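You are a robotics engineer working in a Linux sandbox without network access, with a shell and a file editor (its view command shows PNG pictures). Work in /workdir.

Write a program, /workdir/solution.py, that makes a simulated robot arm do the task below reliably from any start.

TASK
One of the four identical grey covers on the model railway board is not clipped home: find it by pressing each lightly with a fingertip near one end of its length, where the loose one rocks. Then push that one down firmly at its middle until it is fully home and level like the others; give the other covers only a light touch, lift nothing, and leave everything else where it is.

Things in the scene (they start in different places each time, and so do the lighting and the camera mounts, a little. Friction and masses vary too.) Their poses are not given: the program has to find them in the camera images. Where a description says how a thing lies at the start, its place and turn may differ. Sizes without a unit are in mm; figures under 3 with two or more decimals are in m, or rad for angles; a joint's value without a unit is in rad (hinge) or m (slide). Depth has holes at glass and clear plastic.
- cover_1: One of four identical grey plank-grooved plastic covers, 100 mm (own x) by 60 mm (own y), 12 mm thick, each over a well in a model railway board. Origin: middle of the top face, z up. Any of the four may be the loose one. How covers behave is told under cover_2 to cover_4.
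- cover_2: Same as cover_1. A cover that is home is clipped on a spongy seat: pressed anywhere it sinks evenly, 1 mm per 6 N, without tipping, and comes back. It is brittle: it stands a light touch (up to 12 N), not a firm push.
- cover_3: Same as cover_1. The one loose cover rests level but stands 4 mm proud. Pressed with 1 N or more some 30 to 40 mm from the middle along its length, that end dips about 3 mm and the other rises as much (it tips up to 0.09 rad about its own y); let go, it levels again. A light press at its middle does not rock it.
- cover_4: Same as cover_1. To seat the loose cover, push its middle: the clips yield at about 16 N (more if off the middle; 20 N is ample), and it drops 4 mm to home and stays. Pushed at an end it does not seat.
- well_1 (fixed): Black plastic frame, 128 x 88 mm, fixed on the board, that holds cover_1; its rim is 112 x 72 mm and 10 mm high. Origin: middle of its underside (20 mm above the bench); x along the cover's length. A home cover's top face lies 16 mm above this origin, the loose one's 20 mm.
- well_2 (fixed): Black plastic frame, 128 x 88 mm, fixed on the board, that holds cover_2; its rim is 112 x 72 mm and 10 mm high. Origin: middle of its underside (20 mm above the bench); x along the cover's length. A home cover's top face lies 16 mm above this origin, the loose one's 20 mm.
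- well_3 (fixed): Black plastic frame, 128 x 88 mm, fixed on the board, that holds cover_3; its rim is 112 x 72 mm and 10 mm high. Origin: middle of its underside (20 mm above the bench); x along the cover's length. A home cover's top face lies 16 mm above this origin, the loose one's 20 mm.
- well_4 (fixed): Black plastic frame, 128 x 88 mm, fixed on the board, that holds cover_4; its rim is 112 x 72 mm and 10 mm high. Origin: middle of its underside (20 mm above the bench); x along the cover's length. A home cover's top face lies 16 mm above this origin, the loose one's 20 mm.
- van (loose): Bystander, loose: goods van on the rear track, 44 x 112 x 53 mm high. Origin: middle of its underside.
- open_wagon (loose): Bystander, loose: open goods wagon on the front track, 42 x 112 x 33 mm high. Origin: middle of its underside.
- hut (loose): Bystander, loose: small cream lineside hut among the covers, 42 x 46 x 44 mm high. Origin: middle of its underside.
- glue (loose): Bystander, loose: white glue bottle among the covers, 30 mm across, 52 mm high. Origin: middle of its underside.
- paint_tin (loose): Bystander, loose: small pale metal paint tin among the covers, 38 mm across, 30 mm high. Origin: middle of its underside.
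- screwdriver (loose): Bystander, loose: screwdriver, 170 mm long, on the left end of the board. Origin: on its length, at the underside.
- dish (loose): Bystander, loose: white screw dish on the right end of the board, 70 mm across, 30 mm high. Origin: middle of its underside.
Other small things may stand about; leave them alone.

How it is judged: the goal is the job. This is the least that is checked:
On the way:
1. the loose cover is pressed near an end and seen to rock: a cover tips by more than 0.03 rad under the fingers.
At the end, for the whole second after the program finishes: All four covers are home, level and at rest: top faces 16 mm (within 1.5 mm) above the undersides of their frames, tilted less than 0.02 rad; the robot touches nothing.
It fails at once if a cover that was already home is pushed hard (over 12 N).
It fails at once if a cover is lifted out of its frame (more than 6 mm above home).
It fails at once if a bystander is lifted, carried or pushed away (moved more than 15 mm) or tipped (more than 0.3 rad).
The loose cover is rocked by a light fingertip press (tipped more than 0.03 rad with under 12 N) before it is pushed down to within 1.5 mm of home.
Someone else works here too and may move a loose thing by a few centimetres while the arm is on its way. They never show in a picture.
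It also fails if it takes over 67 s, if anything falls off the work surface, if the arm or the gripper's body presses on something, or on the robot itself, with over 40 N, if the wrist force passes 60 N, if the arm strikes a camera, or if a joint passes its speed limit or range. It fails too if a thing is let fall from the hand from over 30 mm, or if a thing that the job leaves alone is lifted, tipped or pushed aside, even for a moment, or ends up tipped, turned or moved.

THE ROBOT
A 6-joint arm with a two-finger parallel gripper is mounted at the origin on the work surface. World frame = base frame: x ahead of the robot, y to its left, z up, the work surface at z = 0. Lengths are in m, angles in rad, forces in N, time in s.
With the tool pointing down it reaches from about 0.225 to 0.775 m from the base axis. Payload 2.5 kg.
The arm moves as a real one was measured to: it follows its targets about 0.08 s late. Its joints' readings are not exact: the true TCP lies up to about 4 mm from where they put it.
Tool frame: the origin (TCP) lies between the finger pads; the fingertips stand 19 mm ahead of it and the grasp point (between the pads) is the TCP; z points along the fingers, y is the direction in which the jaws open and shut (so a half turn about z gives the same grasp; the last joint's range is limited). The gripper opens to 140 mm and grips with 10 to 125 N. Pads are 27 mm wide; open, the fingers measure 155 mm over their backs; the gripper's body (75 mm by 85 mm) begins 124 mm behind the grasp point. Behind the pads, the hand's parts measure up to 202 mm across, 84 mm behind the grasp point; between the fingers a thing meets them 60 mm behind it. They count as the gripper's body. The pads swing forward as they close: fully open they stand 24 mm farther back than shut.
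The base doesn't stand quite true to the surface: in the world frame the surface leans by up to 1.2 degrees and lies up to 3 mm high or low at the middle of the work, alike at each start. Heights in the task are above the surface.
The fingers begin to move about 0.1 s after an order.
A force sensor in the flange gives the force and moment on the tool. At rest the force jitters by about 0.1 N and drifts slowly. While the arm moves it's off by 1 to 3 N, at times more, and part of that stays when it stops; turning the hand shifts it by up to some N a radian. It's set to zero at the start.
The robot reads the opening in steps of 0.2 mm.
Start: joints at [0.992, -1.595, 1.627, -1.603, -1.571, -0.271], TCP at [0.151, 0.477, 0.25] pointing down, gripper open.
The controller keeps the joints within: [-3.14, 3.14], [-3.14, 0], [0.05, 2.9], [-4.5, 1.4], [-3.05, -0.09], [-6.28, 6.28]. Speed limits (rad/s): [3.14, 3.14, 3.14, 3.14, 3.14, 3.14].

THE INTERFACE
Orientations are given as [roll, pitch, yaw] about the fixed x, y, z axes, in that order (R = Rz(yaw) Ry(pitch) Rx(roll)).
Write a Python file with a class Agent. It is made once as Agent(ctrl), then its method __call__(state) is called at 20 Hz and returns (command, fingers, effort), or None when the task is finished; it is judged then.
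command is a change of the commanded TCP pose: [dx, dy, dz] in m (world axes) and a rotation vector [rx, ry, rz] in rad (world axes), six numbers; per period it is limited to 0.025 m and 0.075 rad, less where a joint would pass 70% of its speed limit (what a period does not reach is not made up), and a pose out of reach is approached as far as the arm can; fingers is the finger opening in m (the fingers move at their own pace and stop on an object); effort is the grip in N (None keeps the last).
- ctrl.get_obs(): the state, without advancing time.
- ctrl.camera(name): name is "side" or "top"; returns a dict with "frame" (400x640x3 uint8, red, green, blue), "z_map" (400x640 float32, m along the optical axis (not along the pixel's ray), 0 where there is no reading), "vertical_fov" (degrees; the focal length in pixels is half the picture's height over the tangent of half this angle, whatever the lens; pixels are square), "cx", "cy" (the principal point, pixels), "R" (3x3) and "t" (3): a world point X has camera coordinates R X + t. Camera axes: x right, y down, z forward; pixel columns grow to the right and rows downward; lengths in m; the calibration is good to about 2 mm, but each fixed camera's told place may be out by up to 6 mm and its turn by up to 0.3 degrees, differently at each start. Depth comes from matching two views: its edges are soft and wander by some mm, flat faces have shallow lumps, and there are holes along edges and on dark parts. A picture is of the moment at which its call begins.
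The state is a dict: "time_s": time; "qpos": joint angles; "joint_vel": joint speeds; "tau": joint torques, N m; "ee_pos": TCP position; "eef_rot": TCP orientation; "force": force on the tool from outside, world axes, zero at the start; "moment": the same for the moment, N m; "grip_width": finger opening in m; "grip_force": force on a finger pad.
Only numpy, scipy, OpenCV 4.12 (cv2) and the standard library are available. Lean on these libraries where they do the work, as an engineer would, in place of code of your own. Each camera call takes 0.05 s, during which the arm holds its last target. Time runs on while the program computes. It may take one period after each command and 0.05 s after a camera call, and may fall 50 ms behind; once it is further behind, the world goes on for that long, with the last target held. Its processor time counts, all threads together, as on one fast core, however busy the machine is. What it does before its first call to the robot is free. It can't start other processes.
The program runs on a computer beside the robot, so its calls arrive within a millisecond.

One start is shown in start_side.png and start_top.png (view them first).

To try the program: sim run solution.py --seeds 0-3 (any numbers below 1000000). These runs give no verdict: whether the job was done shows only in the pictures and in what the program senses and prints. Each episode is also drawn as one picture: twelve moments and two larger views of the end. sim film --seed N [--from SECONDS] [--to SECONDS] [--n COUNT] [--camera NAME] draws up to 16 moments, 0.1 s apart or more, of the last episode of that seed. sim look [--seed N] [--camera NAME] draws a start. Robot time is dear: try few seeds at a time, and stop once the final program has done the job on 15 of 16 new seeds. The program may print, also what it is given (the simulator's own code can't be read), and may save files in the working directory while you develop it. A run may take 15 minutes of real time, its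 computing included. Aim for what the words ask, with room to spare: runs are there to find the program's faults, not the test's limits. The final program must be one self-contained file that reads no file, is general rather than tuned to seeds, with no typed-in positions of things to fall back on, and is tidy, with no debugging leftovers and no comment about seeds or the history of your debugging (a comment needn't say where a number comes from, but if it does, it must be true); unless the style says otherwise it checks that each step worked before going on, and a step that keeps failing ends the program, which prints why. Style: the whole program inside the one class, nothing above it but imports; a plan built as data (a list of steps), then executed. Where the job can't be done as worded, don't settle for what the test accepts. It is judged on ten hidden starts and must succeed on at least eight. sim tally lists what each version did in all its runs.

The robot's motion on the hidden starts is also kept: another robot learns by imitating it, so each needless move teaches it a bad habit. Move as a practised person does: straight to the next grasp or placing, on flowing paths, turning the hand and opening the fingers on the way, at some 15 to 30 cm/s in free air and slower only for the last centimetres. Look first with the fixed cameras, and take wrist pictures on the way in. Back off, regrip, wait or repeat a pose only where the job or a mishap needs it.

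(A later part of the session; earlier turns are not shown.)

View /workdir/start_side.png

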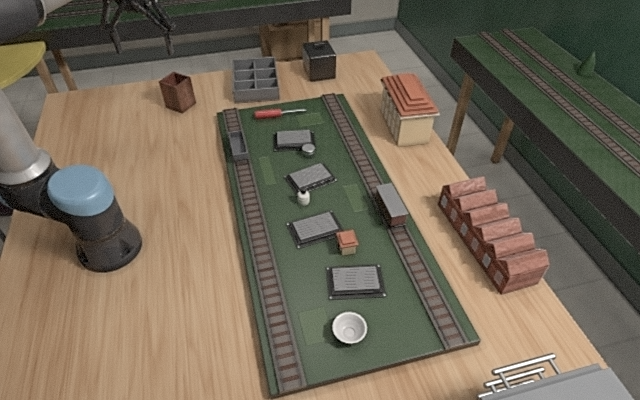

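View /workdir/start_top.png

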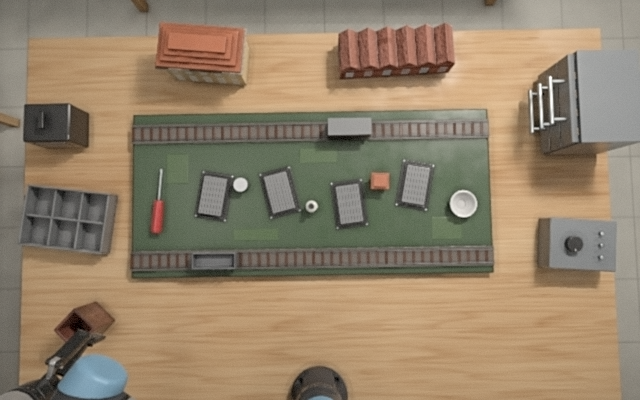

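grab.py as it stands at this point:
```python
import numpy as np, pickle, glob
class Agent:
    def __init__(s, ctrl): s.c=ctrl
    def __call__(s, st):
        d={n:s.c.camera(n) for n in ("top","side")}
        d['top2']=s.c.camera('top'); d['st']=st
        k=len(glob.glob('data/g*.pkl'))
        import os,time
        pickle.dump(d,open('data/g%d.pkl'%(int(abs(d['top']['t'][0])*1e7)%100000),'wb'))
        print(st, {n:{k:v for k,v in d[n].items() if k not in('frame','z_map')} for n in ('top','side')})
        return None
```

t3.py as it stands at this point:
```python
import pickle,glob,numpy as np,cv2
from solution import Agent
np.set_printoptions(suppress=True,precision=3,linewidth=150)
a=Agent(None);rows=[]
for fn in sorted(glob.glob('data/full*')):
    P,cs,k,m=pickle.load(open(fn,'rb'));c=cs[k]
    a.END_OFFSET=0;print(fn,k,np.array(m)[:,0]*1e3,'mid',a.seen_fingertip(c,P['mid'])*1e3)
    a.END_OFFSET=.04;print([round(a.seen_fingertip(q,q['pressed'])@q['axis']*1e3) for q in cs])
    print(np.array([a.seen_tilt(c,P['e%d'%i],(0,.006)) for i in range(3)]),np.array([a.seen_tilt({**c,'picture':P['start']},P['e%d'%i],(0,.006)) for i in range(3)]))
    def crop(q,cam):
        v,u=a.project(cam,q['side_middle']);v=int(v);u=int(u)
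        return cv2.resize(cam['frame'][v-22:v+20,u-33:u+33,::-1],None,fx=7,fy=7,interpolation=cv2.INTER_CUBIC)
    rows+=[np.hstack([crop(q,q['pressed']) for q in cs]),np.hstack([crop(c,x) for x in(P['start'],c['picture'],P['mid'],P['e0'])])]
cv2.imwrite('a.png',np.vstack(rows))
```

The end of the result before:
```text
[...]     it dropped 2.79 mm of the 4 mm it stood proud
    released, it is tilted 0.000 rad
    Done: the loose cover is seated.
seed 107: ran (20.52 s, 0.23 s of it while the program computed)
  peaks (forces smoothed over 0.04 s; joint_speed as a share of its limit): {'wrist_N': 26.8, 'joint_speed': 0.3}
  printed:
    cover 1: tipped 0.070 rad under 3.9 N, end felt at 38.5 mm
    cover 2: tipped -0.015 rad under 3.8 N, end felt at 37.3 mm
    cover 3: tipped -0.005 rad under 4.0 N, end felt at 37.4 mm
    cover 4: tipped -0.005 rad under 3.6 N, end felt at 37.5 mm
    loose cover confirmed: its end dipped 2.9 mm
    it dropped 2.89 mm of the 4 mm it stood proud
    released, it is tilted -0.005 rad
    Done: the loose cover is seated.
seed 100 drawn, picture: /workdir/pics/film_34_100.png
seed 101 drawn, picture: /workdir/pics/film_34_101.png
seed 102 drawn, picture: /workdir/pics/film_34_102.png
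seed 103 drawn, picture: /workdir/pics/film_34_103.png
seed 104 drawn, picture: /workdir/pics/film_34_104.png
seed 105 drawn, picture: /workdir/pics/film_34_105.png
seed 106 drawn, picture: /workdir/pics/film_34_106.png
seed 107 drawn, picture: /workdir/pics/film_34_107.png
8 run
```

```bash
cd /workdir; sim tally | tail -4; cat solution.py
```

View /workdir/pics/film_34_104.png

```text
version 8, dbg.py: 1 runs, on seeds 4; peak wrist force 43 N, highest fall 0 mm, largest shift of a thing to be left alone 0 mm
version 9, dbg.py: 4 runs, on seeds 2,6-8; peak wrist force 27 N, highest fall 0 mm, largest shift of a thing to be left alone 0 mm
version 10, dbg.py: 3 runs, on seeds 6,8-9; peak wrist force 29 N, highest fall 0 mm, largest shift of a thing to be left alone 0 mm
version 11, solution.py as it stands: 8 runs, on seeds 100-107; peak wrist force 28 N, highest fall 0 mm, largest shift of a thing to be left alone 0 mm
import cv2
import numpy as np
from scipy import ndimage


class Agent:
    """Finds the loose cover by pressing each near one end, then pushes it home at its middle.

    The shut fingers serve as the fingertip. Rocking takes too little force to feel, so it is
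    watched with the side camera, and confirmed by touch before any firm push: the cover's
    middle must stand higher than its end did under the finger. The same pictures show where
    the fingertip really lands, which corrects the aim.
    """

    PERIOD = 0.05
    UP = np.array([0.0, 0.0, 1.0])
    TRIES = 3

    # Scene (m); heights are above the bench.
    COVERS = 4
    COVER_SIZE = np.array([0.100, 0.060])
    BOARD_Z = 0.020
    HOME_Z = 0.036
    PROUD = 0.004

    # Motion (m, m/s, rad/s).
    TIP = 0.019              # fingertips ahead of the TCP
    TIP_SIZE = np.array([0.015, 0.027])  # the shut fingertips, along and across a cover
    END_OFFSET = 0.040       # from a cover's middle to the light press
    CLEARANCE = 0.060        # above the covers: clears the things among them, wherever they stand
    FIRST_GAP = 0.013        # slow approach while no height has been felt yet
    GAP = 0.007              # slow approach after that
    SPEED = 0.28
    TURN_SPEED = 1.0
    TOUCH_SPEED = 0.006
    EASE_SPEED = 0.012

    # Forces (N).
    GRIP = 40.0
    LIGHT = 2.5
    CONFIRM = 4.0
    SPRINGY = (4.0, 12.0)    # loads that neither move the clips nor bottom the loose cover
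    FIRM = 21.0
    FIRM_LIMIT = 32.0
    BUMP = 9.0
    STIFFNESS = 5400.0       # N/m, of a cover's seat and the hand together

    # Checks (rad, m).
    LEVEL_TILT = 0.02
    MIN_DIP = 0.0012
    BOTTOMED = 0.005         # least fingertip travel that takes the loose cover to its stop
    HOME_TOLERANCE = 0.0015

    def __init__(self, ctrl):
        self.ctrl = ctrl
        self.state = None
        self.target = None       # commanded fingertip x, y, z and yaw
        self.covers = []
        self.loose = None
        self.first_picture = None  # side view of the untouched covers
        self.height_error = None  # felt height minus expected height, at the last cover pressed
        self.misses = []         # where the fingertip was seen minus where it was sent
        self.free_force = 0.0    # upward force reading just before contact
        self.plan = [
            ("find the four covers", self.locate, ()),
            *[(f"press cover {i + 1} near its end", self.probe, (i,)) for i in range(self.COVERS)],
            ("confirm the cover that rocked", self.confirm, ()),
            ("push it home", self.seat, ()),
            ("withdraw", self.withdraw, ()),
            ("see that it lies level", self.inspect, ()),
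        ]
        self.commands = self.execute()

    def __call__(self, state):
        self.state = state
        if self.target is None:
            self.target = np.append(state["ee_pos"] - self.TIP * self.UP, state["eef_rot"][2])
        return next(self.commands, None)

    def execute(self):
        """Runs the plan. A step yields commands, and raises RuntimeError if it did not work."""
        for name, step, args in self.plan:
            for _ in range(self.TRIES):
                try:
                    yield from step(*args)
                    break
                except RuntimeError as problem:
                    print(f"{name}: {problem}")
            else:
                print(f"Stopped: could not {name}.")
                yield from self.withdraw()
                return
        print("Done: the loose cover is seated.")

    # ------------------------------------------------------------------ steps

    def locate(self):
        """Finds the covers and orders them along the board, starting at the hand's end of it."""
        yield self.command(self.target)
        covers = self.find_covers()
        self.covers = sorted(covers, key=lambda c: np.linalg.norm(c["middle"][:2] - self.target[:2]))

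    def probe(self, index):
        """Presses a cover lightly near its end, noting the height felt and the tilt seen."""
        cover = self.covers[index]
        spot = self.aim(cover, -self.END_OFFSET)
        gap = self.FIRST_GAP if self.height_error is None else self.height_error + self.GAP
        yield from self.travel(spot + gap * self.UP, cover)
        yield from self.touch(self.LIGHT)
        pressed = self.ctrl.camera("side")
        self.state = self.ctrl.get_obs()
        if self.load() < self.LIGHT / 2:
            raise RuntimeError("the fingertip is not on the cover")
        cover["end_z"] = self.felt_height()
        cover["tilt"] = self.seen_tilt(cover, pressed, sinks=(-0.0005, 0.0015))
        self.height_error = cover["end_z"] - spot[2]
        self.misses.append(cover["middle"] + self.seen_fingertip(cover, pressed) - spot)
        print(f"cover {index + 1}: tipped {cover['tilt']:.3f} rad under {self.load():.1f} N, "
              f"end felt at {cover['end_z'] * 1e3:.1f} mm")

    def confirm(self):
        """Touches the middle of the cover that tipped most; it must stand above its pressed end."""
        cover = max((c for c in self.covers if "middle_z" not in c), key=lambda c: c["tilt"])
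        yield from self.travel(np.append(self.aim(cover, 0.0)[:2], cover["end_z"] + self.GAP), cover)
        yield from self.touch(self.CONFIRM)
        cover["middle_z"] = self.felt_height()
        dip = cover["middle_z"] - cover["end_z"]
        if dip < self.MIN_DIP:
            raise RuntimeError(f"this cover's end dipped only {dip * 1e3:.1f} mm")
        print(f"loose cover confirmed: its end dipped {dip * 1e3:.1f} mm")
        self.loose = cover

    def seat(self):
        """Pushes on through the clips to the stop, then eases off and feels how far it has dropped."""
        stop_z = self.loose["middle_z"] - self.BOTTOMED
        light, heavy = self.SPRINGY
        before, after = [self.felt_height()], []
        while self.load() < (self.FIRM if self.tip_height() < stop_z else self.FIRM_LIMIT):
            if self.tip_height() < stop_z - self.PROUD:
                yield from self.rise_to(self.loose["middle_z"])
                raise RuntimeError("felt no stop")
            if light < self.load() < heavy:
                before.append(self.felt_height())
            yield self.creep(-self.TOUCH_SPEED)
        while self.load() > light and self.target[2] < self.loose["middle_z"]:
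            yield self.creep(self.EASE_SPEED)
            if self.load() < heavy:
                after.append(self.felt_height())
        drop = self.loose.setdefault("proud_z", np.median(before)) - np.median(after or before)
        if drop < self.PROUD - self.HOME_TOLERANCE:
            raise RuntimeError(f"it dropped only {drop * 1e3:.2f} mm")
        print(f"it dropped {drop * 1e3:.2f} mm of the {self.PROUD * 1e3:.0f} mm it stood proud")

    def withdraw(self):
        yield from self.rise_to(max(self.target[2], self.HOME_Z + self.CLEARANCE))

    def inspect(self):
        """Compares the released cover with its picture from before it was touched."""
        yield self.command(self.target)
        tilt = self.seen_tilt(self.loose, self.ctrl.camera("side"), sinks=(0.0, 0.006))
        if abs(tilt) > self.LEVEL_TILT:
            raise RuntimeError(f"it looks tipped by {tilt:.3f} rad")
        print(f"released, it is tilted {tilt:.3f} rad")

    # ------------------------------------------------------------------ motion and touch

    def command(self, target):
        change = target - self.target
        self.target = target
        return np.array([*change[:3], 0.0, 0.0, change[3]]), 0.0, self.GRIP

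    def aim(self, cover, along):
        """Where to send the fingertip to land this far along a cover from its middle."""
        miss = np.median(self.misses, axis=0) if self.misses else np.zeros(3)
        return cover["middle"] + along * cover["axis"] - miss

    def creep(self, rate):
        return self.command(self.target + [0.0, 0.0, rate * self.PERIOD, 0.0])

    def ticks(self, duration):
        return np.arange(self.PERIOD / 2, duration, self.PERIOD)

    @staticmethod
    def stroke(times, start, duration, ramp):
        """Progress from 0 to 1, at a speed that eases in and out over the ramp time."""
        ease = np.clip(np.minimum(times - start, start + duration - times) / ramp, 0, 1)
        progress = np.cumsum(np.sin(np.pi / 2 * ease) ** 2)
        return progress / progress[-1]

    def rise_to(self, z):
        start = self.target
        for progress in self.stroke(self.ticks(0.6), 0.0, 0.6, 0.3):
            yield self.command(start + [0.0, 0.0, progress * (z - start[2]), 0.0])

    def travel(self, goal, cover):
        """One arc up, across and down to goal, turning the jaws to lie along the cover."""
        start = self.target
        yaw = np.arctan2(cover["axis"][1], cover["axis"][0]) + np.pi / 2
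        turn = (yaw - start[3] + np.pi / 2) % np.pi - np.pi / 2
        shift = np.array([*(goal[:2] - start[:2]), 0.0, turn])
        distance = np.linalg.norm(shift[:2])
        ramp = 0.4
        across = ramp + max(distance / self.SPEED, abs(turn) / self.TURN_SPEED, 0.15)
        same_cover = distance < self.COVER_SIZE[0] / 2
        apex = goal[2] if same_cover else cover["middle"][2] + self.CLEARANCE
        if start[2] < apex:
            lead, climb = 0.15, (0.0, 0.3, 0.15) if same_cover else (0.0, 0.5, 0.25)
        else:
            lead, climb = 0.0, (across / 3, across * 2 / 3, across / 3)
        total = lead + across + (0.0 if same_cover else 0.25)
        times = self.ticks(total)
        path = start + np.outer(self.stroke(times, lead, across, min(ramp, across / 2)), shift)
        path[:, 2] += (apex - start[2]) * self.stroke(times, *climb)
        path[:, 2] += (goal[2] - apex) * self.stroke(times, total - 0.6, 0.6, 0.3)
        for time, target in zip(times, path):
            if time > ramp and self.load() > self.BUMP:
                yield from self.rise_to(self.target[2] + 0.02)
                raise RuntimeError("the hand met something on its way")
            yield self.command(target)

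    def touch(self, force):
        """Creeps down until the load reaches force; the sensor is zeroed on the way."""
        floor = self.target[2] - 2 * self.FIRST_GAP
        readings = []
        while self.target[2] > floor:
            yield self.creep(-self.TOUCH_SPEED)
            readings.append(self.state["force"][2])
            self.free_force = np.median(readings[:-3] or readings[:1])
            if self.load() > force and readings[-2] - self.free_force > force / 3:
                return
        raise RuntimeError("felt no cover")

    def load(self):
        return self.state["force"][2] - self.free_force

    def tip_height(self):
        return self.state["ee_pos"][2] - self.TIP

    def felt_height(self):
        """Height of the touched face with the seat's springy give taken out."""
        return self.tip_height() + self.load() / self.STIFFNESS

    # ------------------------------------------------------------------ vision

    @staticmethod
    def focal(cam):
        return cam["frame"].shape[0] / 2 / np.tan(np.radians(cam["vertical_fov"]) / 2)

    def project(self, cam, points):
        """Pixel rows and columns of world points."""
        p = points @ cam["R"].T + cam["t"]
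        scale = self.focal(cam) / p[..., 2]
        return p[..., 1] * scale + cam["cy"], p[..., 0] * scale + cam["cx"]

    def brightness(self, cam, points):
        """Log brightness of the picture at world points."""
        grey = np.log(cv2.GaussianBlur(cam["frame"].mean(2), (0, 0), 0.6) + 10)
        return ndimage.map_coordinates(grey, self.project(cam, points), order=1, mode="nearest")

    def cloud(self, cam):
        """World point of every pixel."""
        z = cam["z_map"]
        row, col = np.indices(z.shape)
        scale = z / self.focal(cam)
        p = np.dstack([(col - cam["cx"]) * scale, (row - cam["cy"]) * scale, z])
        return (p - cam["t"]) @ cam["R"]

    def fit_bench(self, cloud, valid):
        """Coefficients of z = a x + b y + c for the bench as this depth picture has it."""
        p = cloud[::4, ::4][valid[::4, ::4]]
        p = p[(np.abs(p[:, 2]) < 0.04) & (np.hypot(p[:, 0], p[:, 1]) < 1.0)]
        design = np.c_[p[:, :2], np.ones(len(p))]
        plane = np.array([0.0, 0.0, np.percentile(p[:, 2], 30)])
        for band in (0.012, 0.008, 0.006, 0.005, 0.005):
            near = np.abs(design @ plane - p[:, 2]) < band
            plane = np.linalg.lstsq(design[near], p[near, 2], rcond=None)[0]
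        return plane

    def cover_blobs(self, cam):
        """Rough (x, y, heading) of the four most cover-like plateaus, and the bench's slope."""
        cloud, valid = self.cloud(cam), cam["z_map"] > 0
        plane = self.fit_bench(cloud, valid)
        height = cloud[..., 2] - cloud[..., :2] @ plane[:2] - plane[2]
        height = cv2.medianBlur(np.where(valid, height, 0).astype(np.float32), 5)
        pixel = (cam["t"] @ cam["R"][:, 2]) / -self.focal(cam)

        def disc(diameter):
            return cv2.getStructuringElement(cv2.MORPH_ELLIPSE, (int(diameter / pixel) | 1,) * 2)

        mask = ((height > self.HOME_Z - 0.007) & (height < self.HOME_Z + 0.011)).astype(np.uint8)
        mask = cv2.morphologyEx(mask, cv2.MORPH_OPEN, disc(0.015))
        mask = cv2.morphologyEx(mask, cv2.MORPH_OPEN, disc(0.046))
        count, labels = cv2.connectedComponents(mask)
        found = []
        for label in range(1, count):
            blob = labels == label
            xy = cloud[blob & valid][:, :2]
            spread, axes = np.linalg.eigh(np.cov(xy.T))
            misfit = np.abs(np.sqrt(12 * spread[::-1]) - self.COVER_SIZE).max()
            outside = cv2.distanceTransform((~blob).astype(np.uint8), cv2.DIST_L2, 3) * pixel
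            around = (outside > 0.02) & (outside < 0.04)
            if misfit < 0.025 and abs(np.median(height[around]) - self.BOARD_Z) < 0.007:
                found.append((misfit, *xy.mean(0), np.arctan2(axes[1, 1], axes[0, 1])))
        return np.array([f[1:] for f in sorted(found)[:self.COVERS]]), plane[:2]

    def fit_outline(self, cam, pose, z):
        """(x, y, heading) near pose at which a cover's top best matches the light-on-dark outline."""
        along, one = np.linspace(-0.85, 0.85, 14), np.ones(14)
        edge = np.vstack([np.c_[s * one, along] for s in (1, -1)] + [np.c_[along, s * one] for s in (1, -1)])
        normal = np.where(np.abs(edge) == 1, edge, 0)
        rings = np.stack([edge * self.COVER_SIZE / 2 + s * 0.0025 * normal for s in (-1, 1)])

        def cost(shifts):
            x, y, heading = (pose + shifts).T[..., None, None]
            c, s = np.cos(heading), np.sin(heading)
            px = x + c * rings[..., 0] - s * rings[..., 1]
            py = y + s * rings[..., 0] + c * rings[..., 1]
            light = self.brightness(cam, np.stack([px, py, np.full_like(px, z)], -1))
            return np.tanh(2 * (light[:, 1] - light[:, 0])).mean(1)

        grid = np.mgrid[-6:7, -6:7, -4:5].reshape(3, -1).T
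        best = np.zeros(3)
        for pitch in ([0.003, 0.003, 0.06], [0.0005, 0.0005, 0.01]):
            shifts = best + grid * pitch
            best = shifts[cost(shifts).argmin()]
        return pose + best

    def find_covers(self):
        """Middle and outward long axis of each cover, from both fixed cameras."""
        top = self.ctrl.camera("top")
        rough, slope = self.cover_blobs(top)
        if len(rough) < self.COVERS:
            raise RuntimeError(f"only {len(rough)} covers seen")
        heights = self.HOME_Z + (rough[:, :2] - rough[:, :2].mean(0)) @ slope
        poses = np.array([self.fit_outline(top, p, z) for p, z in zip(rough, heights)])
        self.first_picture = side = self.ctrl.camera("side")
        from_side = np.array([self.fit_outline(side, p, z) for p, z in zip(poses, heights)])
        # Blending the cameras evens out their mounting errors; the side view is foreshortened in y.
        poses[:, :2] += np.median(from_side - poses, axis=0)[:2] * [0.5, 0.3]
        covers = []
        for (x, y, heading), z, side_pose in zip(poses, heights, from_side):
            axis = np.array([np.cos(heading), np.sin(heading), 0.0])
            axis *= np.sign(axis[:2] @ [x, y])
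            covers.append({"middle": np.array([x, y, z]), "axis": axis, "across": np.cross(self.UP, axis),
                           "side_middle": np.append(side_pose[:2], z)})
        return covers

    @staticmethod
    def on_cover(cover, along, across):
        """World points on a cover's top face, placed as the side camera has it."""
        return cover["side_middle"] + along[..., None] * cover["axis"] + across[..., None] * cover["across"]

    def seen_tilt(self, cover, picture, sinks):
        """Tilt (far end up) that best explains how the long edges have shifted since the first
        side picture, given the range of depths by which the cover may also have sunk."""
        along = np.tile(np.linspace(-0.045, 0.045, 19), 2)[:, None]
        across = np.repeat([-0.5, 0.5], 19)[:, None] * self.COVER_SIZE[1] + np.linspace(-0.007, 0.007, 9)
        points = self.on_cover(cover, along, across)

        def profiles(cam, where):
            light = self.brightness(cam, where)
            light -= light.mean(-1, keepdims=True)
            return light / np.sqrt((light ** 2).sum(-1, keepdims=True) + 0.02)

        tilt, sink = np.mgrid[-0.06:0.121:0.005, sinks[0]:sinks[1]:13j].reshape(2, -1, 1, 1)
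        moved = points + (tilt * along - sink)[..., None] * self.UP
        mismatch = ((profiles(picture, moved) - profiles(self.first_picture, points)) ** 2).sum(-1)
        return tilt.flat[np.tanh(mismatch / 0.2).sum(-1).argmin()]

    def seen_fingertip(self, cover, picture):
        """Offset from a cover's middle of the black fingertip pressing its near end."""
        reach, half = 16, 40     # cells of 1 mm: the search range, and half the silhouette's picture
        cells = np.arange(-reach - half, reach + half + 1) * 0.001
        along, across = np.meshgrid(cells - self.END_OFFSET, cells)
        face = (np.abs(along) < self.COVER_SIZE[0] / 2 - 0.001) & (np.abs(across) < self.COVER_SIZE[1] / 2 - 0.001)
        light = np.exp(self.brightness(picture, self.on_cover(cover, along, across)))
        black, grey = np.percentile(light[face], [5, 70])
        darkness = face * np.clip((black + grey - 2 * light) / (grey - black), -1, 1)

        # On the cover's face, the finger hides its own footprint swept away from the camera.
        ray = cover["side_middle"] - self.END_OFFSET * cover["axis"] + picture["t"] @ picture["R"]
        sweep = np.array([ray @ cover["axis"], ray @ cover["across"]])
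        corners = np.array([[1, 1], [1, -1], [-1, -1], [-1, 1]]) * self.TIP_SIZE / 2
        corners = np.vstack([corners, corners + 0.1 * sweep / np.linalg.norm(sweep)])
        silhouette = np.zeros((2 * half + 1,) * 2, np.float32)
        cv2.fillConvexPoly(silhouette, cv2.convexHull(np.round(corners * 1000 + half).astype(np.int32)), 1.0)
        match = cv2.matchTemplate(darkness.astype(np.float32), silhouette, cv2.TM_CCORR)
        shift = (np.array(cv2.minMaxLoc(match)[3]) - reach) * 0.001
        return (shift[0] - self.END_OFFSET) * cover["axis"] + shift[1] * cover["across"]
```

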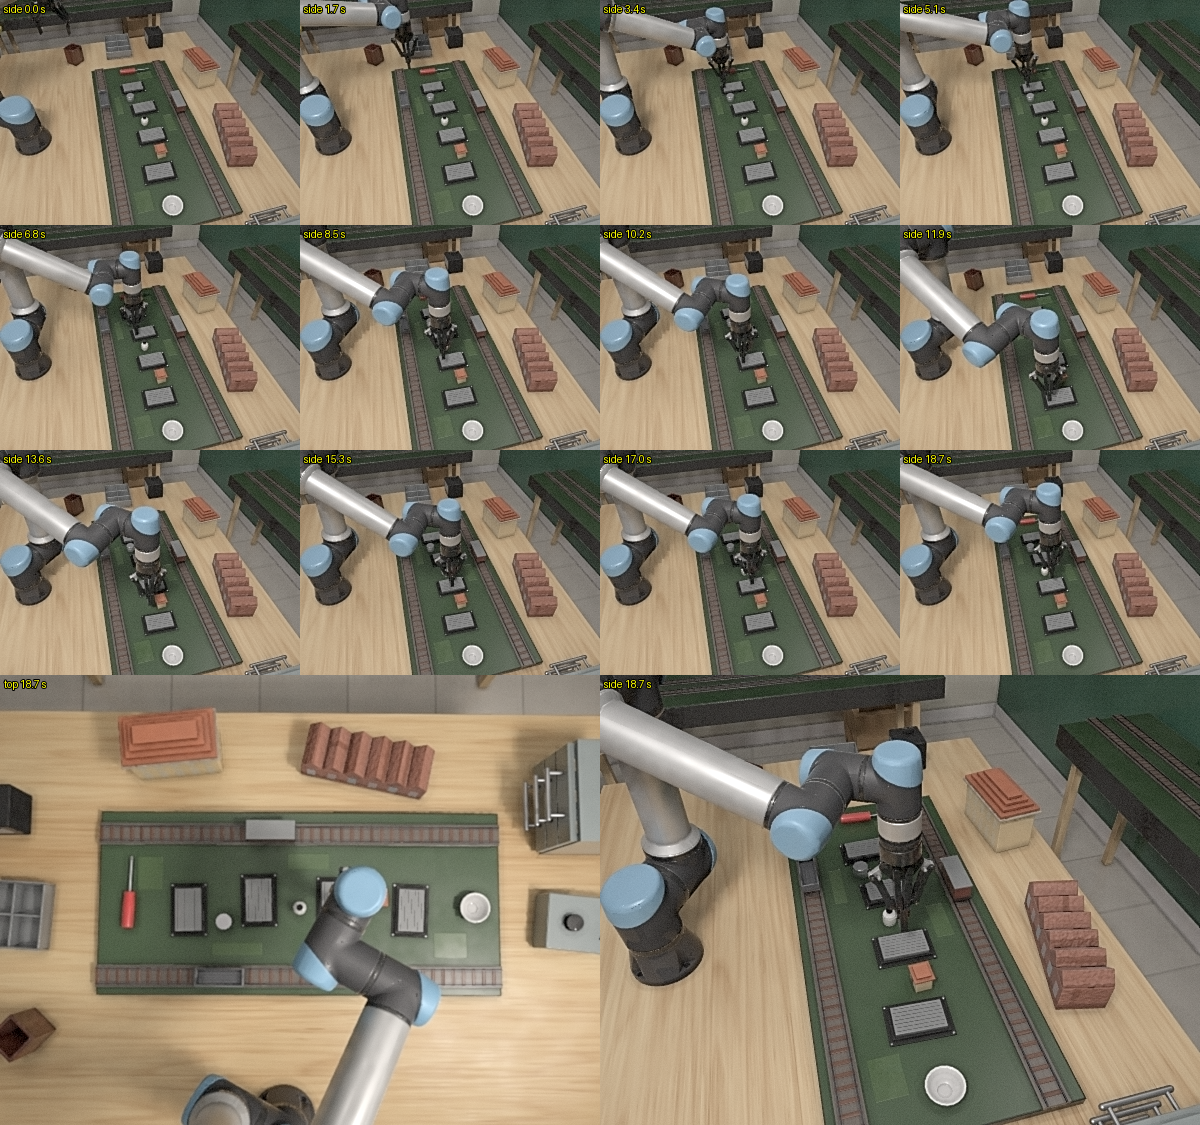

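```bash
cd /workdir; python3 - <<'E'
s=open('solution.py').read()
def rep(a,b):
    global s
    assert s.count(a)==1,a
    s=s.replace(a,b)
rep("CONFIRM = 4.0","CONFIRM = 3.0");rep("FIRM = 21.0","FIRM = 23.0")
i=s.index("        self.target = None ");j=s.index("        self.plan = [")
s=s[:i]+'''        self.target = None         # commanded fingertip x, y, z and yaw
        self.covers = []
        self.loose = None
        self.first_picture = None  # side view of the untouched covers
        self.height_error = None   # felt height minus expected height, at the last cover pressed
        self.misses = []           # where the fingertip was seen minus where it was sent
        self.free_force = 0.0      # upward force reading just before contact
'''+s[j:]
open('solution.py','w').write(s)
E
sim run solution.py --seeds 200-207 | grep -v drawn
```

```text
seed 200: ran (17.53 s, 0.23 s of it while the program computed)
  peaks (forces smoothed over 0.04 s; joint_speed as a share of its limit): {'wrist_N': 26.66, 'joint_speed': 0.32}
  printed:
    cover 1: tipped 0.010 rad under 3.7 N, end felt at 38.2 mm
    cover 2: tipped 0.020 rad under 3.4 N, end felt at 37.9 mm
    cover 3: tipped 0.020 rad under 4.4 N, end felt at 37.9 mm
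    cover 4: tipped 0.110 rad under 3.5 N, end felt at 39.2 mm
    loose cover confirmed: its end dipped 2.8 mm
    it dropped 2.81 mm of the 4 mm it stood proud
    released, it is tilted -0.015 rad
    Done: the loose cover is seated.
seed 201: ran (17.37 s, 0.23 s of it while the program computed)
  peaks (forces smoothed over 0.04 s; joint_speed as a share of its limit): {'wrist_N': 26.96, 'joint_speed': 0.26}
  printed:
    cover 1: tipped 0.005 rad under 4.8 N, end felt at 38.3 mm
    cover 2: tipped 0.015 rad under 4.2 N, end felt at 37.8 mm
    cover 3: tipped 0.005 rad under 3.5 N, end felt at 37.6 mm
    cover 4: tipped 0.090 rad under 3.5 N, end felt at 38.6 mm
    loose cover confirmed: its end dipped 3.0 mm
    it dropped 2.63 mm of the 4 mm it stood proud
    released, it is tilted -0.005 rad
    Done: the loose cover is seated.
seed 202: ran (18.47 s, 0.22 s of it while the program computed)
  peaks (forces smoothed over 0.04 s; joint_speed as a share of its limit): {'wrist_N': 32.29, 'joint_speed': 0.32}
  printed:
    cover 1: tipped 0.005 rad under 3.9 N, end felt at 38.3 mm
    cover 2: tipped -0.005 rad under 4.0 N, end felt at 37.8 mm
    cover 3: tipped 0.075 rad under 4.3 N, end felt at 38.9 mm
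    cover 4: tipped -0.010 rad under 3.9 N, end felt at 37.8 mm
    loose cover confirmed: its end dipped 2.9 mm
    it dropped 2.73 mm of the 4 mm it stood proud
    released, it is tilted 0.005 rad
    Done: the loose cover is seated.
seed 203: ran (19.07 s, 0.23 s of it while the program computed)
  peaks (forces smoothed over 0.04 s; joint_speed as a share of its limit): {'wrist_N': 25.64, 'joint_speed': 0.28}
  printed:
    cover 1: tipped -0.010 rad under 4.0 N, end felt at 37.9 mm
    cover 2: tipped 0.080 rad under 4.0 N, end felt at 38.1 mm
    cover 3: tipped -0.005 rad under 3.7 N, end felt at 37.4 mm
    cover 4: tipped -0.005 rad under 3.9 N, end felt at 37.8 mm
    loose cover confirmed: its end dipped 3.3 mm
    it dropped 2.74 mm of the 4 mm it stood proud
    released, it is tilted -0.010 rad
    Done: the loose cover is seated.
seed 204: ran (20.44 s, 0.19 s of it while the program computed)
  peaks (forces smoothed over 0.04 s; joint_speed as a share of its limit): {'wrist_N': 29.17, 'joint_speed': 0.21}
  printed:
    cover 1: tipped 0.070 rad under 3.7 N, end felt at 39.0 mm
    cover 2: tipped 0.005 rad under 3.4 N, end felt at 37.4 mm
    cover 3: tipped 0.000 rad under 3.8 N, end felt at 37.1 mm
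    cover 4: tipped -0.005 rad under 4.1 N, end felt at 37.4 mm
    loose cover confirmed: its end dipped 2.7 mm
    it dropped 2.88 mm of the 4 mm it stood proud
    released, it is tilted -0.005 rad
    Done: the loose cover is seated.
seed 205: ran (19.17 s, 0.22 s of it while the program computed)
  peaks (forces smoothed over 0.04 s; joint_speed as a share of its limit): {'wrist_N': 32.98, 'joint_speed': 0.33}
  printed:
    cover 1: tipped 0.010 rad under 4.2 N, end felt at 38.2 mm
    cover 2: tipped 0.075 rad under 4.1 N, end felt at 39.1 mm
    cover 3: tipped 0.000 rad under 4.4 N, end felt at 37.9 mm
    cover 4: tipped -0.005 rad under 4.3 N, end felt at 38.1 mm
    loose cover confirmed: its end dipped 2.8 mm
    it dropped 2.75 mm of the 4 mm it stood proud
    released, it is tilted 0.000 rad
    Done: the loose cover is seated.
seed 206: ran (17.71 s, 0.21 s of it while the program computed)
  peaks (forces smoothed over 0.04 s; joint_speed as a share of its limit): {'wrist_N': 29.96, 'joint_speed': 0.42}
  printed:
    cover 1: tipped -0.005 rad under 4.2 N, end felt at 38.1 mm
    cover 2: tipped -0.010 rad under 3.9 N, end felt at 37.8 mm
    cover 3: tipped 0.000 rad under 3.4 N, end felt at 37.8 mm
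    cover 4: tipped 0.070 rad under 4.7 N, end felt at 39.0 mm
    loose cover confirmed: its end dipped 2.8 mm
    it dropped 2.66 mm of the 4 mm it stood proud
    released, it is tilted 0.000 rad
    Done: the loose cover is seated.
seed 207: ran (18.76 s, 0.21 s of it while the program computed)
  peaks (forces smoothed over 0.04 s; joint_speed as a share of its limit): {'wrist_N': 29.3, 'joint_speed': 0.29}
  printed:
    cover 1: tipped 0.005 rad under 4.5 N, end felt at 38.0 mm
    cover 2: tipped 0.015 rad under 4.2 N, end felt at 37.7 mm
    cover 3: tipped 0.075 rad under 4.2 N, end felt at 38.9 mm
    cover 4: tipped 0.005 rad under 4.6 N, end felt at 37.7 mm
    loose cover confirmed: its end dipped 2.6 mm
    it dropped 2.72 mm of the 4 mm it stood proud
    released, it is tilted 0.005 rad
    Done: the loose cover is seated.
8 run
```

```bash
cd /workdir; sim run solution.py --seeds 208-215; sim tally
```

```text
seed 208: ran (18.92 s, 0.23 s of it while the program computed)
  peaks (forces smoothed over 0.04 s; joint_speed as a share of its limit): {'wrist_N': 29.29, 'joint_speed': 0.29}
  printed:
    cover 1: tipped 0.015 rad under 3.3 N, end felt at 37.6 mm
    cover 2: tipped 0.000 rad under 4.0 N, end felt at 37.6 mm
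    cover 3: tipped 0.090 rad under 3.5 N, end felt at 38.2 mm
    cover 4: tipped 0.000 rad under 3.3 N, end felt at 37.4 mm
    loose cover confirmed: its end dipped 3.3 mm
    it dropped 2.82 mm of the 4 mm it stood proud
    released, it is tilted -0.005 rad
    Done: the loose cover is seated.
seed 209: ran (19.72 s, 0.23 s of it while the program computed)
  peaks (forces smoothed over 0.04 s; joint_speed as a share of its limit): {'wrist_N': 26.49, 'joint_speed': 0.28}
  printed:
    cover 1: tipped 0.000 rad under 4.4 N, end felt at 37.4 mm
    cover 2: tipped 0.080 rad under 3.3 N, end felt at 38.4 mm
    cover 3: tipped 0.005 rad under 3.9 N, end felt at 37.4 mm
    cover 4: tipped 0.000 rad under 3.5 N, end felt at 37.5 mm
    loose cover confirmed: its end dipped 2.9 mm
    it dropped 2.62 mm of the 4 mm it stood proud
    released, it is tilted 0.000 rad
    Done: the loose cover is seated.
seed 210: ran (19.17 s, 0.23 s of it while the program computed)
  peaks (forces smoothed over 0.04 s; joint_speed as a share of its limit): {'wrist_N': 28.69, 'joint_speed': 0.31}
  printed:
    cover 1: tipped 0.005 rad under 3.7 N, end felt at 38.1 mm
    cover 2: tipped 0.000 rad under 3.7 N, end felt at 37.8 mm
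    cover 3: tipped -0.010 rad under 4.2 N, end felt at 37.8 mm
    cover 4: tipped 0.065 rad under 4.0 N, end felt at 39.5 mm
    loose cover confirmed: its end dipped 2.6 mm
    push it home: it dropped only 2.49 mm
    it dropped 2.53 mm of the 4 mm it stood proud
    released, it is tilted -0.015 rad
    Done: the loose cover is seated.
seed 211: ran (20.93 s, 0.23 s of it while the program computed)
  peaks (forces smoothed over 0.04 s; joint_speed as a share of its limit): {'wrist_N': 26.07, 'joint_speed': 0.29}
  printed:
    cover 1: tipped 0.120 rad under 3.7 N, end felt at 38.5 mm
    cover 2: tipped 0.000 rad under 4.2 N, end felt at 37.6 mm
    cover 3: tipped -0.005 rad under 4.4 N, end felt at 37.8 mm
    cover 4: tipped -0.010 rad under 3.4 N, end felt at 37.7 mm
    loose cover confirmed: its end dipped 3.2 mm
    it dropped 2.73 mm of the 4 mm it stood proud
    see that it lies level: it looks tipped by 0.060 rad
    see that it lies level: it looks tipped by 0.060 rad
    see that it lies level: it looks tipped by 0.050 rad
    Stopped: could not see that it lies level.
seed 212: ran (21.32 s, 0.22 s of it while the program computed)
  peaks (forces smoothed over 0.04 s; joint_speed as a share of its limit): {'wrist_N': 28.85, 'joint_speed': 0.26}
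  printed:
    cover 1: tipped 0.005 rad under 4.5 N, end felt at 37.8 mm
    cover 2: tipped -0.005 rad under 4.1 N, end felt at 37.5 mm
    cover 3: tipped 0.080 rad under 3.6 N, end felt at 39.1 mm
    cover 4: tipped 0.000 rad under 4.2 N, end felt at 37.5 mm
    loose cover confirmed: its end dipped 2.2 mm
    push it home: it dropped only 2.49 mm
    push it home: it dropped only 2.47 mm
    push it home: it dropped only 2.47 mm
    Stopped: could not push it home.
seed 213: ran (19.55 s, 0.2 s of it while the program computed)
  peaks (forces smoothed over 0.04 s; joint_speed as a share of its limit): {'wrist_N': 30.84, 'joint_speed': 0.37}
  printed:
    cover 1: tipped 0.090 rad under 3.8 N, end felt at 38.9 mm
    cover 2: tipped 0.000 rad under 4.4 N, end felt at 37.8 mm
    cover 3: tipped 0.000 rad under 4.4 N, end felt at 37.9 mm
    cover 4: tipped 0.000 rad under 3.6 N, end felt at 37.8 mm
    loose cover confirmed: its end dipped 3.4 mm
    it dropped 2.89 mm of the 4 mm it stood proud
    released, it is tilted 0.005 rad
    Done: the loose cover is seated.
seed 214: ran (19.46 s, 0.21 s of it while the program computed)
  peaks (forces smoothed over 0.04 s; joint_speed as a share of its limit): {'wrist_N': 28.52, 'joint_speed': 0.32}
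  printed:
    cover 1: tipped 0.000 rad under 4.6 N, end felt at 38.0 mm
    cover 2: tipped 0.095 rad under 4.0 N, end felt at 38.8 mm
    cover 3: tipped 0.010 rad under 4.2 N, end felt at 37.6 mm
    cover 4: tipped 0.010 rad under 4.0 N, end felt at 37.5 mm
    loose cover confirmed: its end dipped 2.7 mm
    it dropped 2.91 mm of the 4 mm it stood proud
    released, it is tilted 0.005 rad
    Done: the loose cover is seated.
seed 215: ran (20.47 s, 0.22 s of it while the program computed)
  peaks (forces smoothed over 0.04 s; joint_speed as a share of its limit): {'wrist_N': 25.95, 'joint_speed': 0.27}
  printed:
    cover 1: tipped 0.055 rad under 3.7 N, end felt at 38.8 mm
    cover 2: tipped 0.000 rad under 3.6 N, end felt at 37.5 mm
    cover 3: tipped -0.005 rad under 4.2 N, end felt at 37.1 mm
    cover 4: tipped 0.005 rad under 4.2 N, end felt at 37.4 mm
    loose cover confirmed: its end dipped 2.7 mm
    it dropped 2.88 mm of the 4 mm it stood proud
    released, it is tilted -0.020 rad
    Done: the loose cover is seated.
seed 208 drawn, picture: /workdir/pics/film_50_208.png
seed 209 drawn, picture: /workdir/pics/film_50_209.png
seed 210 drawn, picture: /workdir/pics/film_50_210.png
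seed 211 drawn, picture: /workdir/pics/film_50_211.png
seed 212 drawn, picture: /workdir/pics/film_50_212.png
seed 213 drawn, picture: /workdir/pics/film_50_213.png
seed 214 drawn, picture: /workdir/pics/film_50_214.png
seed 215 drawn, picture: /workdir/pics/film_50_215.png
8 run
version 1, grab.py: 6 runs, on seeds 0-5; peak wrist force 0 N, highest fall 0 mm, largest shift of a thing to be left alone 0 mm
version 2, exp.py: 2 runs, on seeds 0-1; peak wrist force 7 N, highest fall 0 mm, largest shift of a thing to be left alone 0 mm
version 3, exp.py: 2 runs, on seeds 0-1; peak wrist force 17 N, highest fall 0 mm, largest shift of a thing to be left alone 0 mm
version 4, dbg.py: 4 runs, on seeds 2-5; peak wrist force 44 N, highest fall 0 mm, largest shift of a thing to be left alone 0 mm
version 5, dbg.py: 2 runs, on seeds 2,5; peak wrist force 27 N, highest fall 0 mm, largest shift of a thing to be left alone 0 mm
version 6, dbg.py: 1 runs, on seeds 5; peak wrist force 43 N, highest fall 0 mm, largest shift of a thing to be left alone 0 mm
version 7, dbg.py: 1 runs, on seeds 2; peak wrist force 28 N, highest fall 0 mm, largest shift of a thing to be left alone 0 mm
version 8, dbg.py: 1 runs, on seeds 4; peak wrist force 43 N, highest fall 0 mm, largest shift of a thing to be left alone 0 mm
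version 9, dbg.py: 4 runs, on seeds 2,6-8; peak wrist force 27 N, highest fall 0 mm, largest shift of a thing to be left alone 0 mm
version 10, dbg.py: 3 runs, on seeds 6,8-9; peak wrist force 29 N, highest fall 0 mm, largest shift of a thing to be left alone 0 mm
version 11, solution.py: 8 runs, on seeds 100-107; peak wrist force 28 N, highest fall 0 mm, largest shift of a thing to be left alone 0 mm
version 12, solution.py as it stands: 16 runs, on seeds 200-215; peak wrist force 33 N, highest fall 0 mm, largest shift of a thing to be left alone 0 mm
```

```bash
cd /workdir; rm data/full*; cat solution.py > dbg.py; cat >> dbg.py <<'P'

import pickle
Base=Agent
class Agent(Base):
    TRIES=1;tr=[]
    def __init__(self,ctrl):
        Base.__init__(self,ctrl);self.pics={}
        self.plan[6:]=[('m',self.mid,()),('e',self.end,())]
    def seen_fingertip(self,c,p):
        c['pressed']=p;return Base.seen_fingertip(self,c,p)
    def mid(self):
        self.pics['mid']=self.ctrl.camera('side');yield self.command(self.target)
        try:
            for c in self.seat():
                self.tr.append('%.2f:%.1f(%.2f)'%(self.tip_height()*1e3,self.load(),self.felt_height()*1e3));yield c
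        except RuntimeError as e: print(e)
        print(' '.join(self.tr))
        yield from self.withdraw()
    def end(self):
        for k in range(3):
            for i in range(4): yield self.command(self.target)
            self.pics['e%d'%k]=self.ctrl.camera('side')
        self.pics['start']=self.first_picture
        k=[c is self.loose for c in self.covers].index(True)
        pickle.dump((self.pics,self.covers,k,self.misses),open('data/full%d.pkl'%int(self.covers[0]['middle'][0]*1e4),'wb'))
        print(int(self.covers[0]['middle'][0]*1e4))
P
sim run dbg.py --seeds 210-212
sed -i "s/c=cs\[k\]$/c=cs[k];a.first_picture=P['start']/; s/,np.array(\[a.seen_tilt({.*$/)/; s/c\['picture'\]/P['e2']/" t3.py; python3 t3.py
```

View /workdir/a.png

```text
seed 210: ran (18.72 s, 0.23 s of it while the program computed)
  peaks (forces smoothed over 0.04 s; joint_speed as a share of its limit): {'wrist_N': 28.68, 'joint_speed': 0.31}
  printed:
    cover 1: tipped 0.005 rad under 3.7 N, end felt at 38.1 mm
    cover 2: tipped 0.000 rad under 3.7 N, end felt at 37.8 mm
    cover 3: tipped -0.010 rad under 4.2 N, end felt at 37.8 mm
    cover 4: tipped 0.065 rad under 4.0 N, end felt at 39.5 mm
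    loose cover confirmed: its end dipped 2.6 mm
    it dropped 2.56 mm of the 4 mm it stood proud
    41.08:5.8(42.16) 41.05:5.8(42.13) 40.89:6.6(42.12) 40.67:8.3(42.20) 40.42:9.3(42.14) 40.19:10.3(42.09) 39.95:11.8(42.13) 39.71:13.2(42.16) 39.48:14.3(42.12) 39.24:15.9(42.17) 38.99:15.3(41.82) 38.69:15.2(41.50) 38.39:15.7(41.30) 38.10:15.5(40.96) 37.80:15.6(40.69) 37.50:15.5(40.38) 37.19:15.6(40.09) 36.90:15.6(39.78) 36.62:21.4(40.59) 36.55:26.1(41.39) 36.56:27.0(41.56) 36.70:17.6(39.96) 36.94:14.2(39.57) 37.37:12.2(39.62) 37.84:9.7(39.64) 38.31:6.9(39.59) 38.79:4.2(39.57)
    4439
    Done: the loose cover is seated.
seed 211: ran (20.88 s, 0.23 s of it while the program computed)
  peaks (forces smoothed over 0.04 s; joint_speed as a share of its limit): {'wrist_N': 26.05, 'joint_speed': 0.29}
  printed:
    cover 1: tipped 0.120 rad under 3.7 N, end felt at 38.5 mm
    cover 2: tipped 0.000 rad under 4.2 N, end felt at 37.6 mm
    cover 3: tipped -0.005 rad under 4.4 N, end felt at 37.8 mm
    cover 4: tipped -0.010 rad under 3.4 N, end felt at 37.7 mm
    loose cover confirmed: its end dipped 3.2 mm
    it dropped 2.72 mm of the 4 mm it stood proud
    40.70:5.5(41.73) 40.67:5.6(41.70) 40.52:6.3(41.69) 40.30:7.5(41.69) 40.06:8.8(41.70) 39.83:9.7(41.62) 39.60:11.0(41.64) 39.36:12.3(41.63) 39.14:13.7(41.67) 38.90:14.7(41.62) 38.67:15.8(41.60) 38.41:16.0(41.38) 38.12:15.8(41.04) 37.83:16.0(40.78) 37.53:15.7(40.44) 37.22:16.1(40.20) 36.92:15.8(39.86) 36.62:15.6(39.50) 36.32:15.8(39.24) 36.02:18.8(39.50) 35.92:23.8(40.32) 35.92:24.5(40.46) 36.07:16.8(39.17) 36.33:14.1(38.94) 36.76:11.6(38.90) 37.23:9.4(38.98) 37.70:6.7(38.94) 38.15:4.5(38.98)
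    5229
    Done: the loose cover is seated.
seed 212: ran (19.77 s, 0.22 s of it while the program computed)
  peaks (forces smoothed over 0.04 s; joint_speed as a share of its limit): {'wrist_N': 28.67, 'joint_speed': 0.26}
  printed:
    cover 1: tipped 0.005 rad under 4.5 N, end felt at 37.8 mm
    cover 2: tipped -0.005 rad under 4.1 N, end felt at 37.5 mm
    cover 3: tipped 0.080 rad under 3.6 N, end felt at 39.1 mm
    cover 4: tipped 0.000 rad under 4.2 N, end felt at 37.5 mm
    loose cover confirmed: its end dipped 2.2 mm
    it dropped only 2.40 mm
    40.39:4.8(41.28) 40.36:5.1(41.30) 40.20:5.7(41.24) 39.97:6.5(41.18) 39.72:7.5(41.10) 39.48:8.8(41.10) 39.24:10.0(41.10) 39.00:11.4(41.12) 38.77:12.4(41.06) 38.53:13.7(41.06) 38.29:14.7(41.02) 38.05:15.5(40.93) 37.79:15.7(40.70) 37.52:15.6(40.40) 37.22:15.6(40.11) 36.92:15.8(39.85) 36.62:16.1(39.60) 36.32:16.3(39.34) 36.03:16.1(39.01) 35.73:16.3(38.74) 35.49:21.6(39.48) 35.39:26.2(40.24) 35.38:27.5(40.47) 35.55:18.9(39.05) 35.81:15.2(38.63) 36.24:13.0(38.65) 36.70:10.7(38.68) 37.18:8.6(38.78) 37.65:6.0(38.77)
    5575
    Done: the loose cover is seated.
seed 210 drawn, picture: /workdir/pics/film_53_210.png
seed 211 drawn, picture: /workdir/pics/film_53_211.png
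seed 212 drawn, picture: /workdir/pics/film_53_212.png
3 run
data/full4439.pkl 3 [-1.122  0.783  1.216  1.751] mid [-1.524 -6.832  0.   ]
[-44, -38, -41, -37]
[ 0.    -0.005  0.   ]
data/full5229.pkl 0 [-3.929 -0.095  2.941  1.345] mid [-2.572  2.527  0.   ]
[-44, -37, -35, -39]
[0.05 0.05 0.06]
data/full5575.pkl 2 [ 0.872 -2.014 -3.732  0.844] mid [ -1.183 -12.313   0.   ]
[-40, -46, -45, -34]
[-0.005 -0.005 -0.01 ]
```

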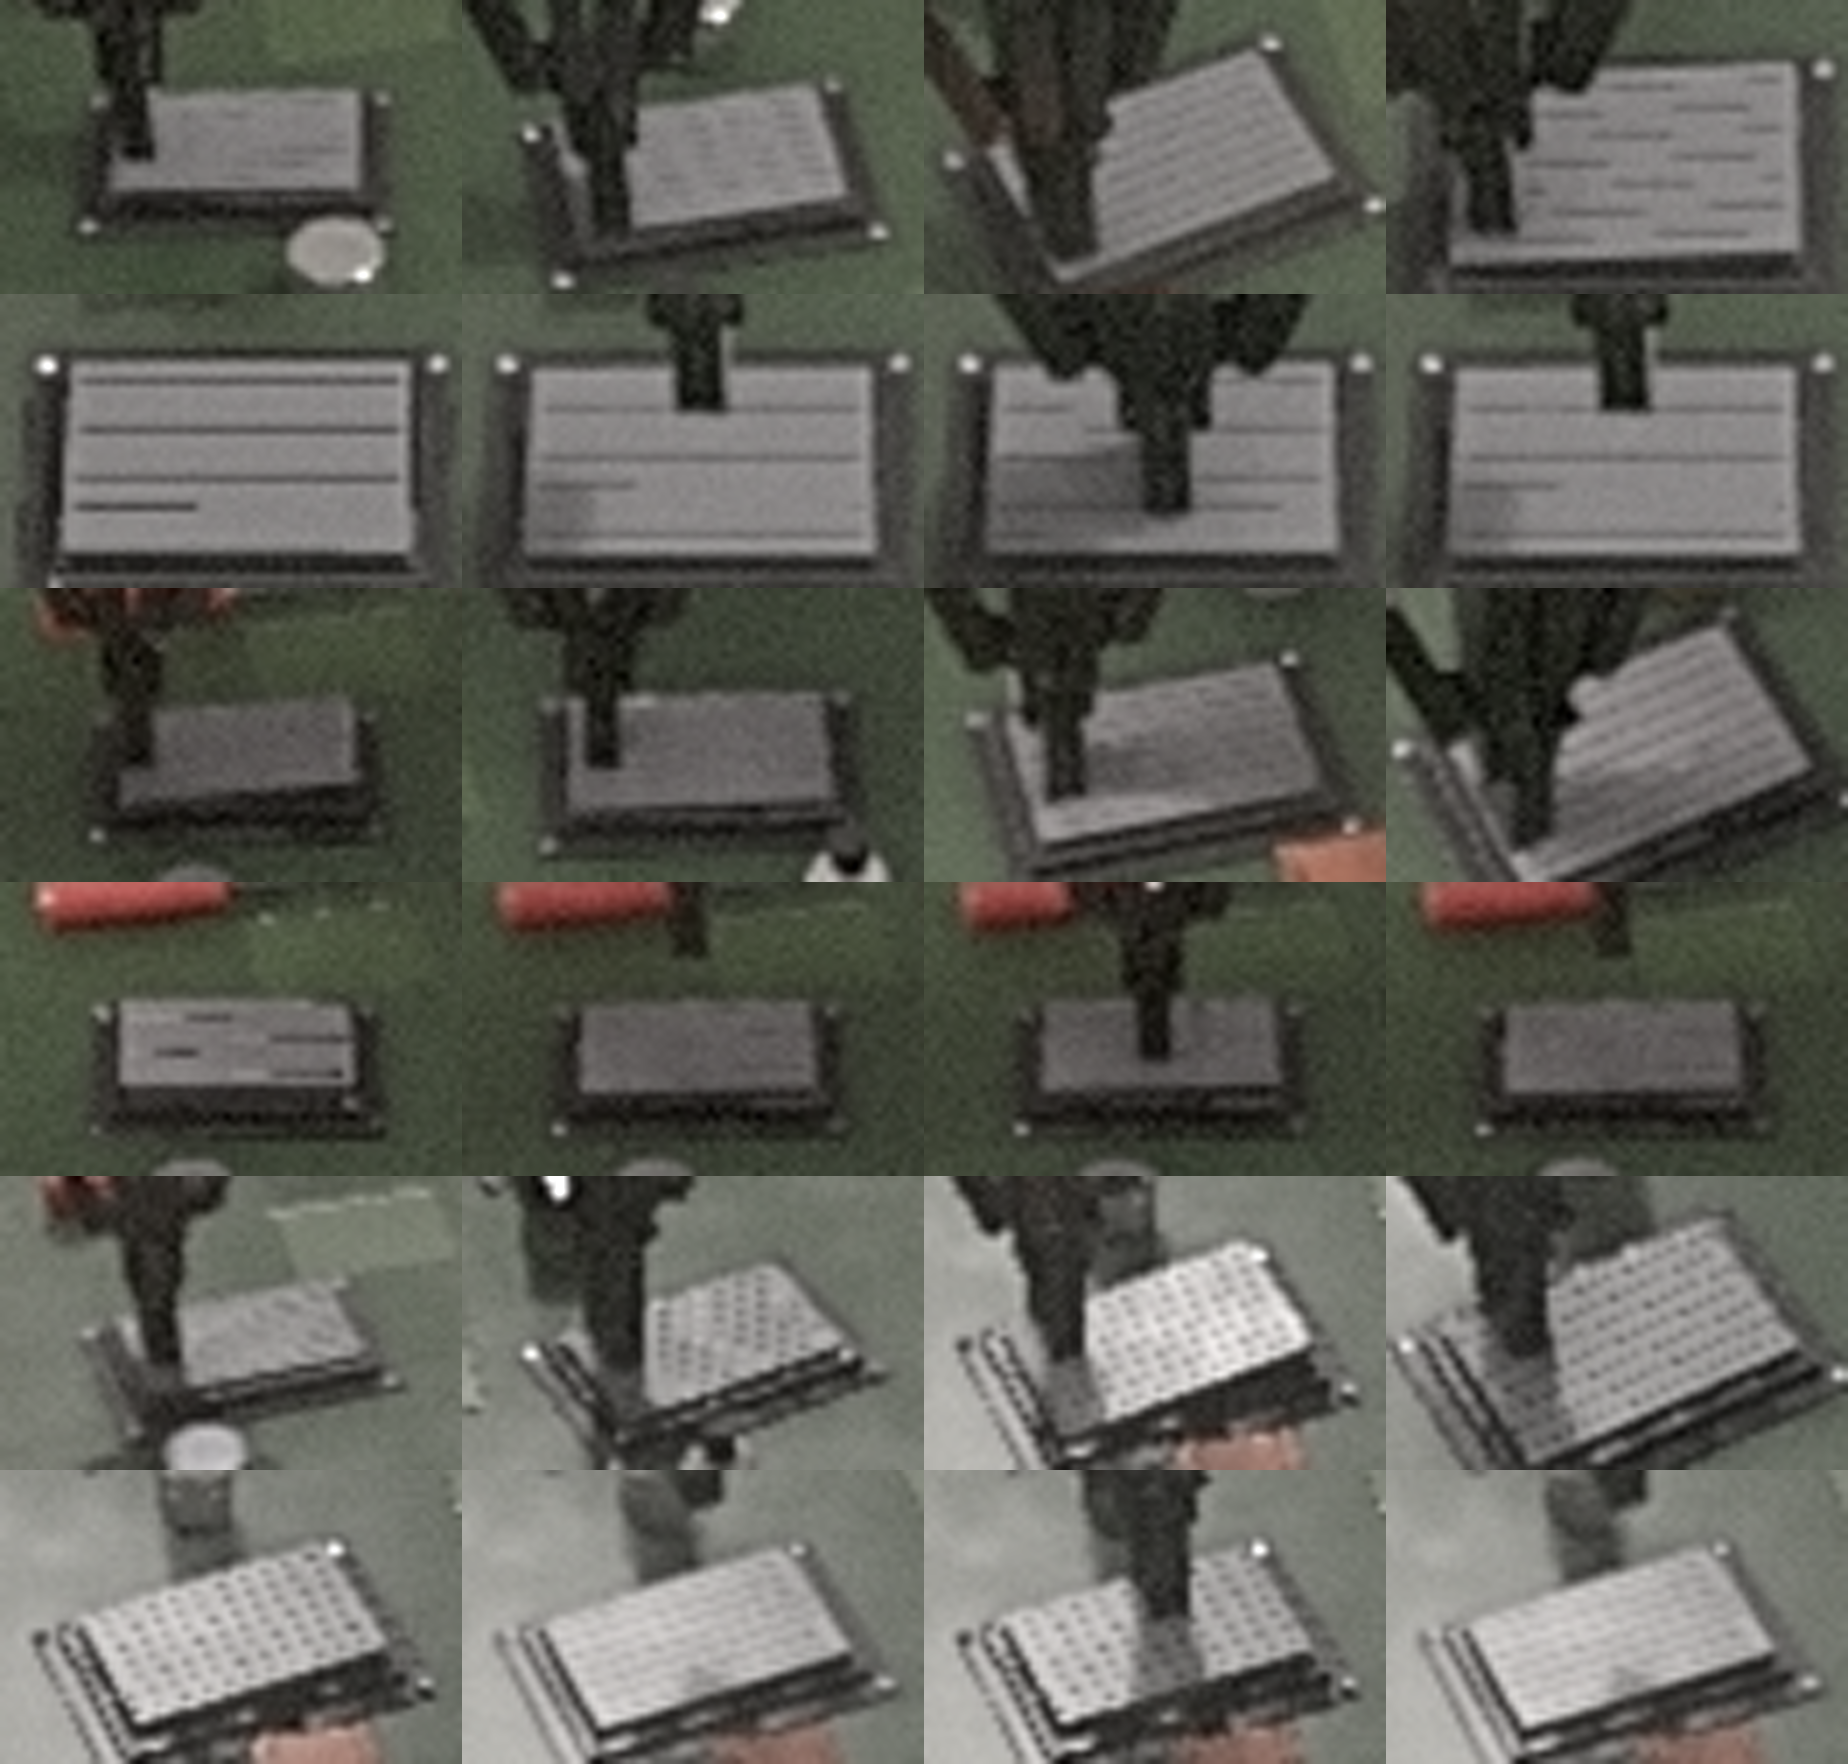

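```bash
cd /workdir; cat > grab.py <<'E'
import numpy as np, cv2, pickle
class Agent:
    def __init__(s, ctrl): s.c=ctrl;s.n=0;s.o=[];s.p=[]
    def shot(s):
        c=s.c.camera('side');s.p.append(c);g=cv2.GaussianBlur(c['frame'].mean(2),(0,0),.5);s.o.append(round(float(np.abs(cv2.Laplacian(g,-1))[100:330,230:440].mean()),2))
    def __call__(s, st):
        s.n+=1
        if s.n==2: s.c.camera('top')
        if s.n in(2,3):
            for i in range(4): s.shot()
        elif s.n>3: s.shot()
        if s.n>9:
            print(s.o);pickle.dump(s.p,open('data/seq%d.pkl'%(s.o[0]*100),'wb'));return None
        return np.zeros(6),0,40
E
sim run grab.py --seeds 211-212
```

```text
seed 211: ran (2.55 s)
  peaks (forces smoothed over 0.04 s; joint_speed as a share of its limit): {'wrist_N': 0.32, 'joint_speed': 0.0}
  printed:
    [10.14, 11.57, 11.59, 11.6, 11.64, 11.62, 11.56, 11.64, 11.57, 11.62, 10.16, 10.16, 10.14, 10.19, 10.16]
seed 212: ran (2.55 s)
  peaks (forces smoothed over 0.04 s; joint_speed as a share of its limit): {'wrist_N': 0.32, 'joint_speed': 0.0}
  printed:
    [11.83, 13.91, 13.95, 13.89, 13.88, 13.88, 13.9, 13.95, 13.91, 13.9, 11.89, 11.85, 11.9, 11.85, 11.9]
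seed 211 drawn, picture: /workdir/pics/film_55_211.png
seed 212 drawn, picture: /workdir/pics/film_55_212.png
2 run
```

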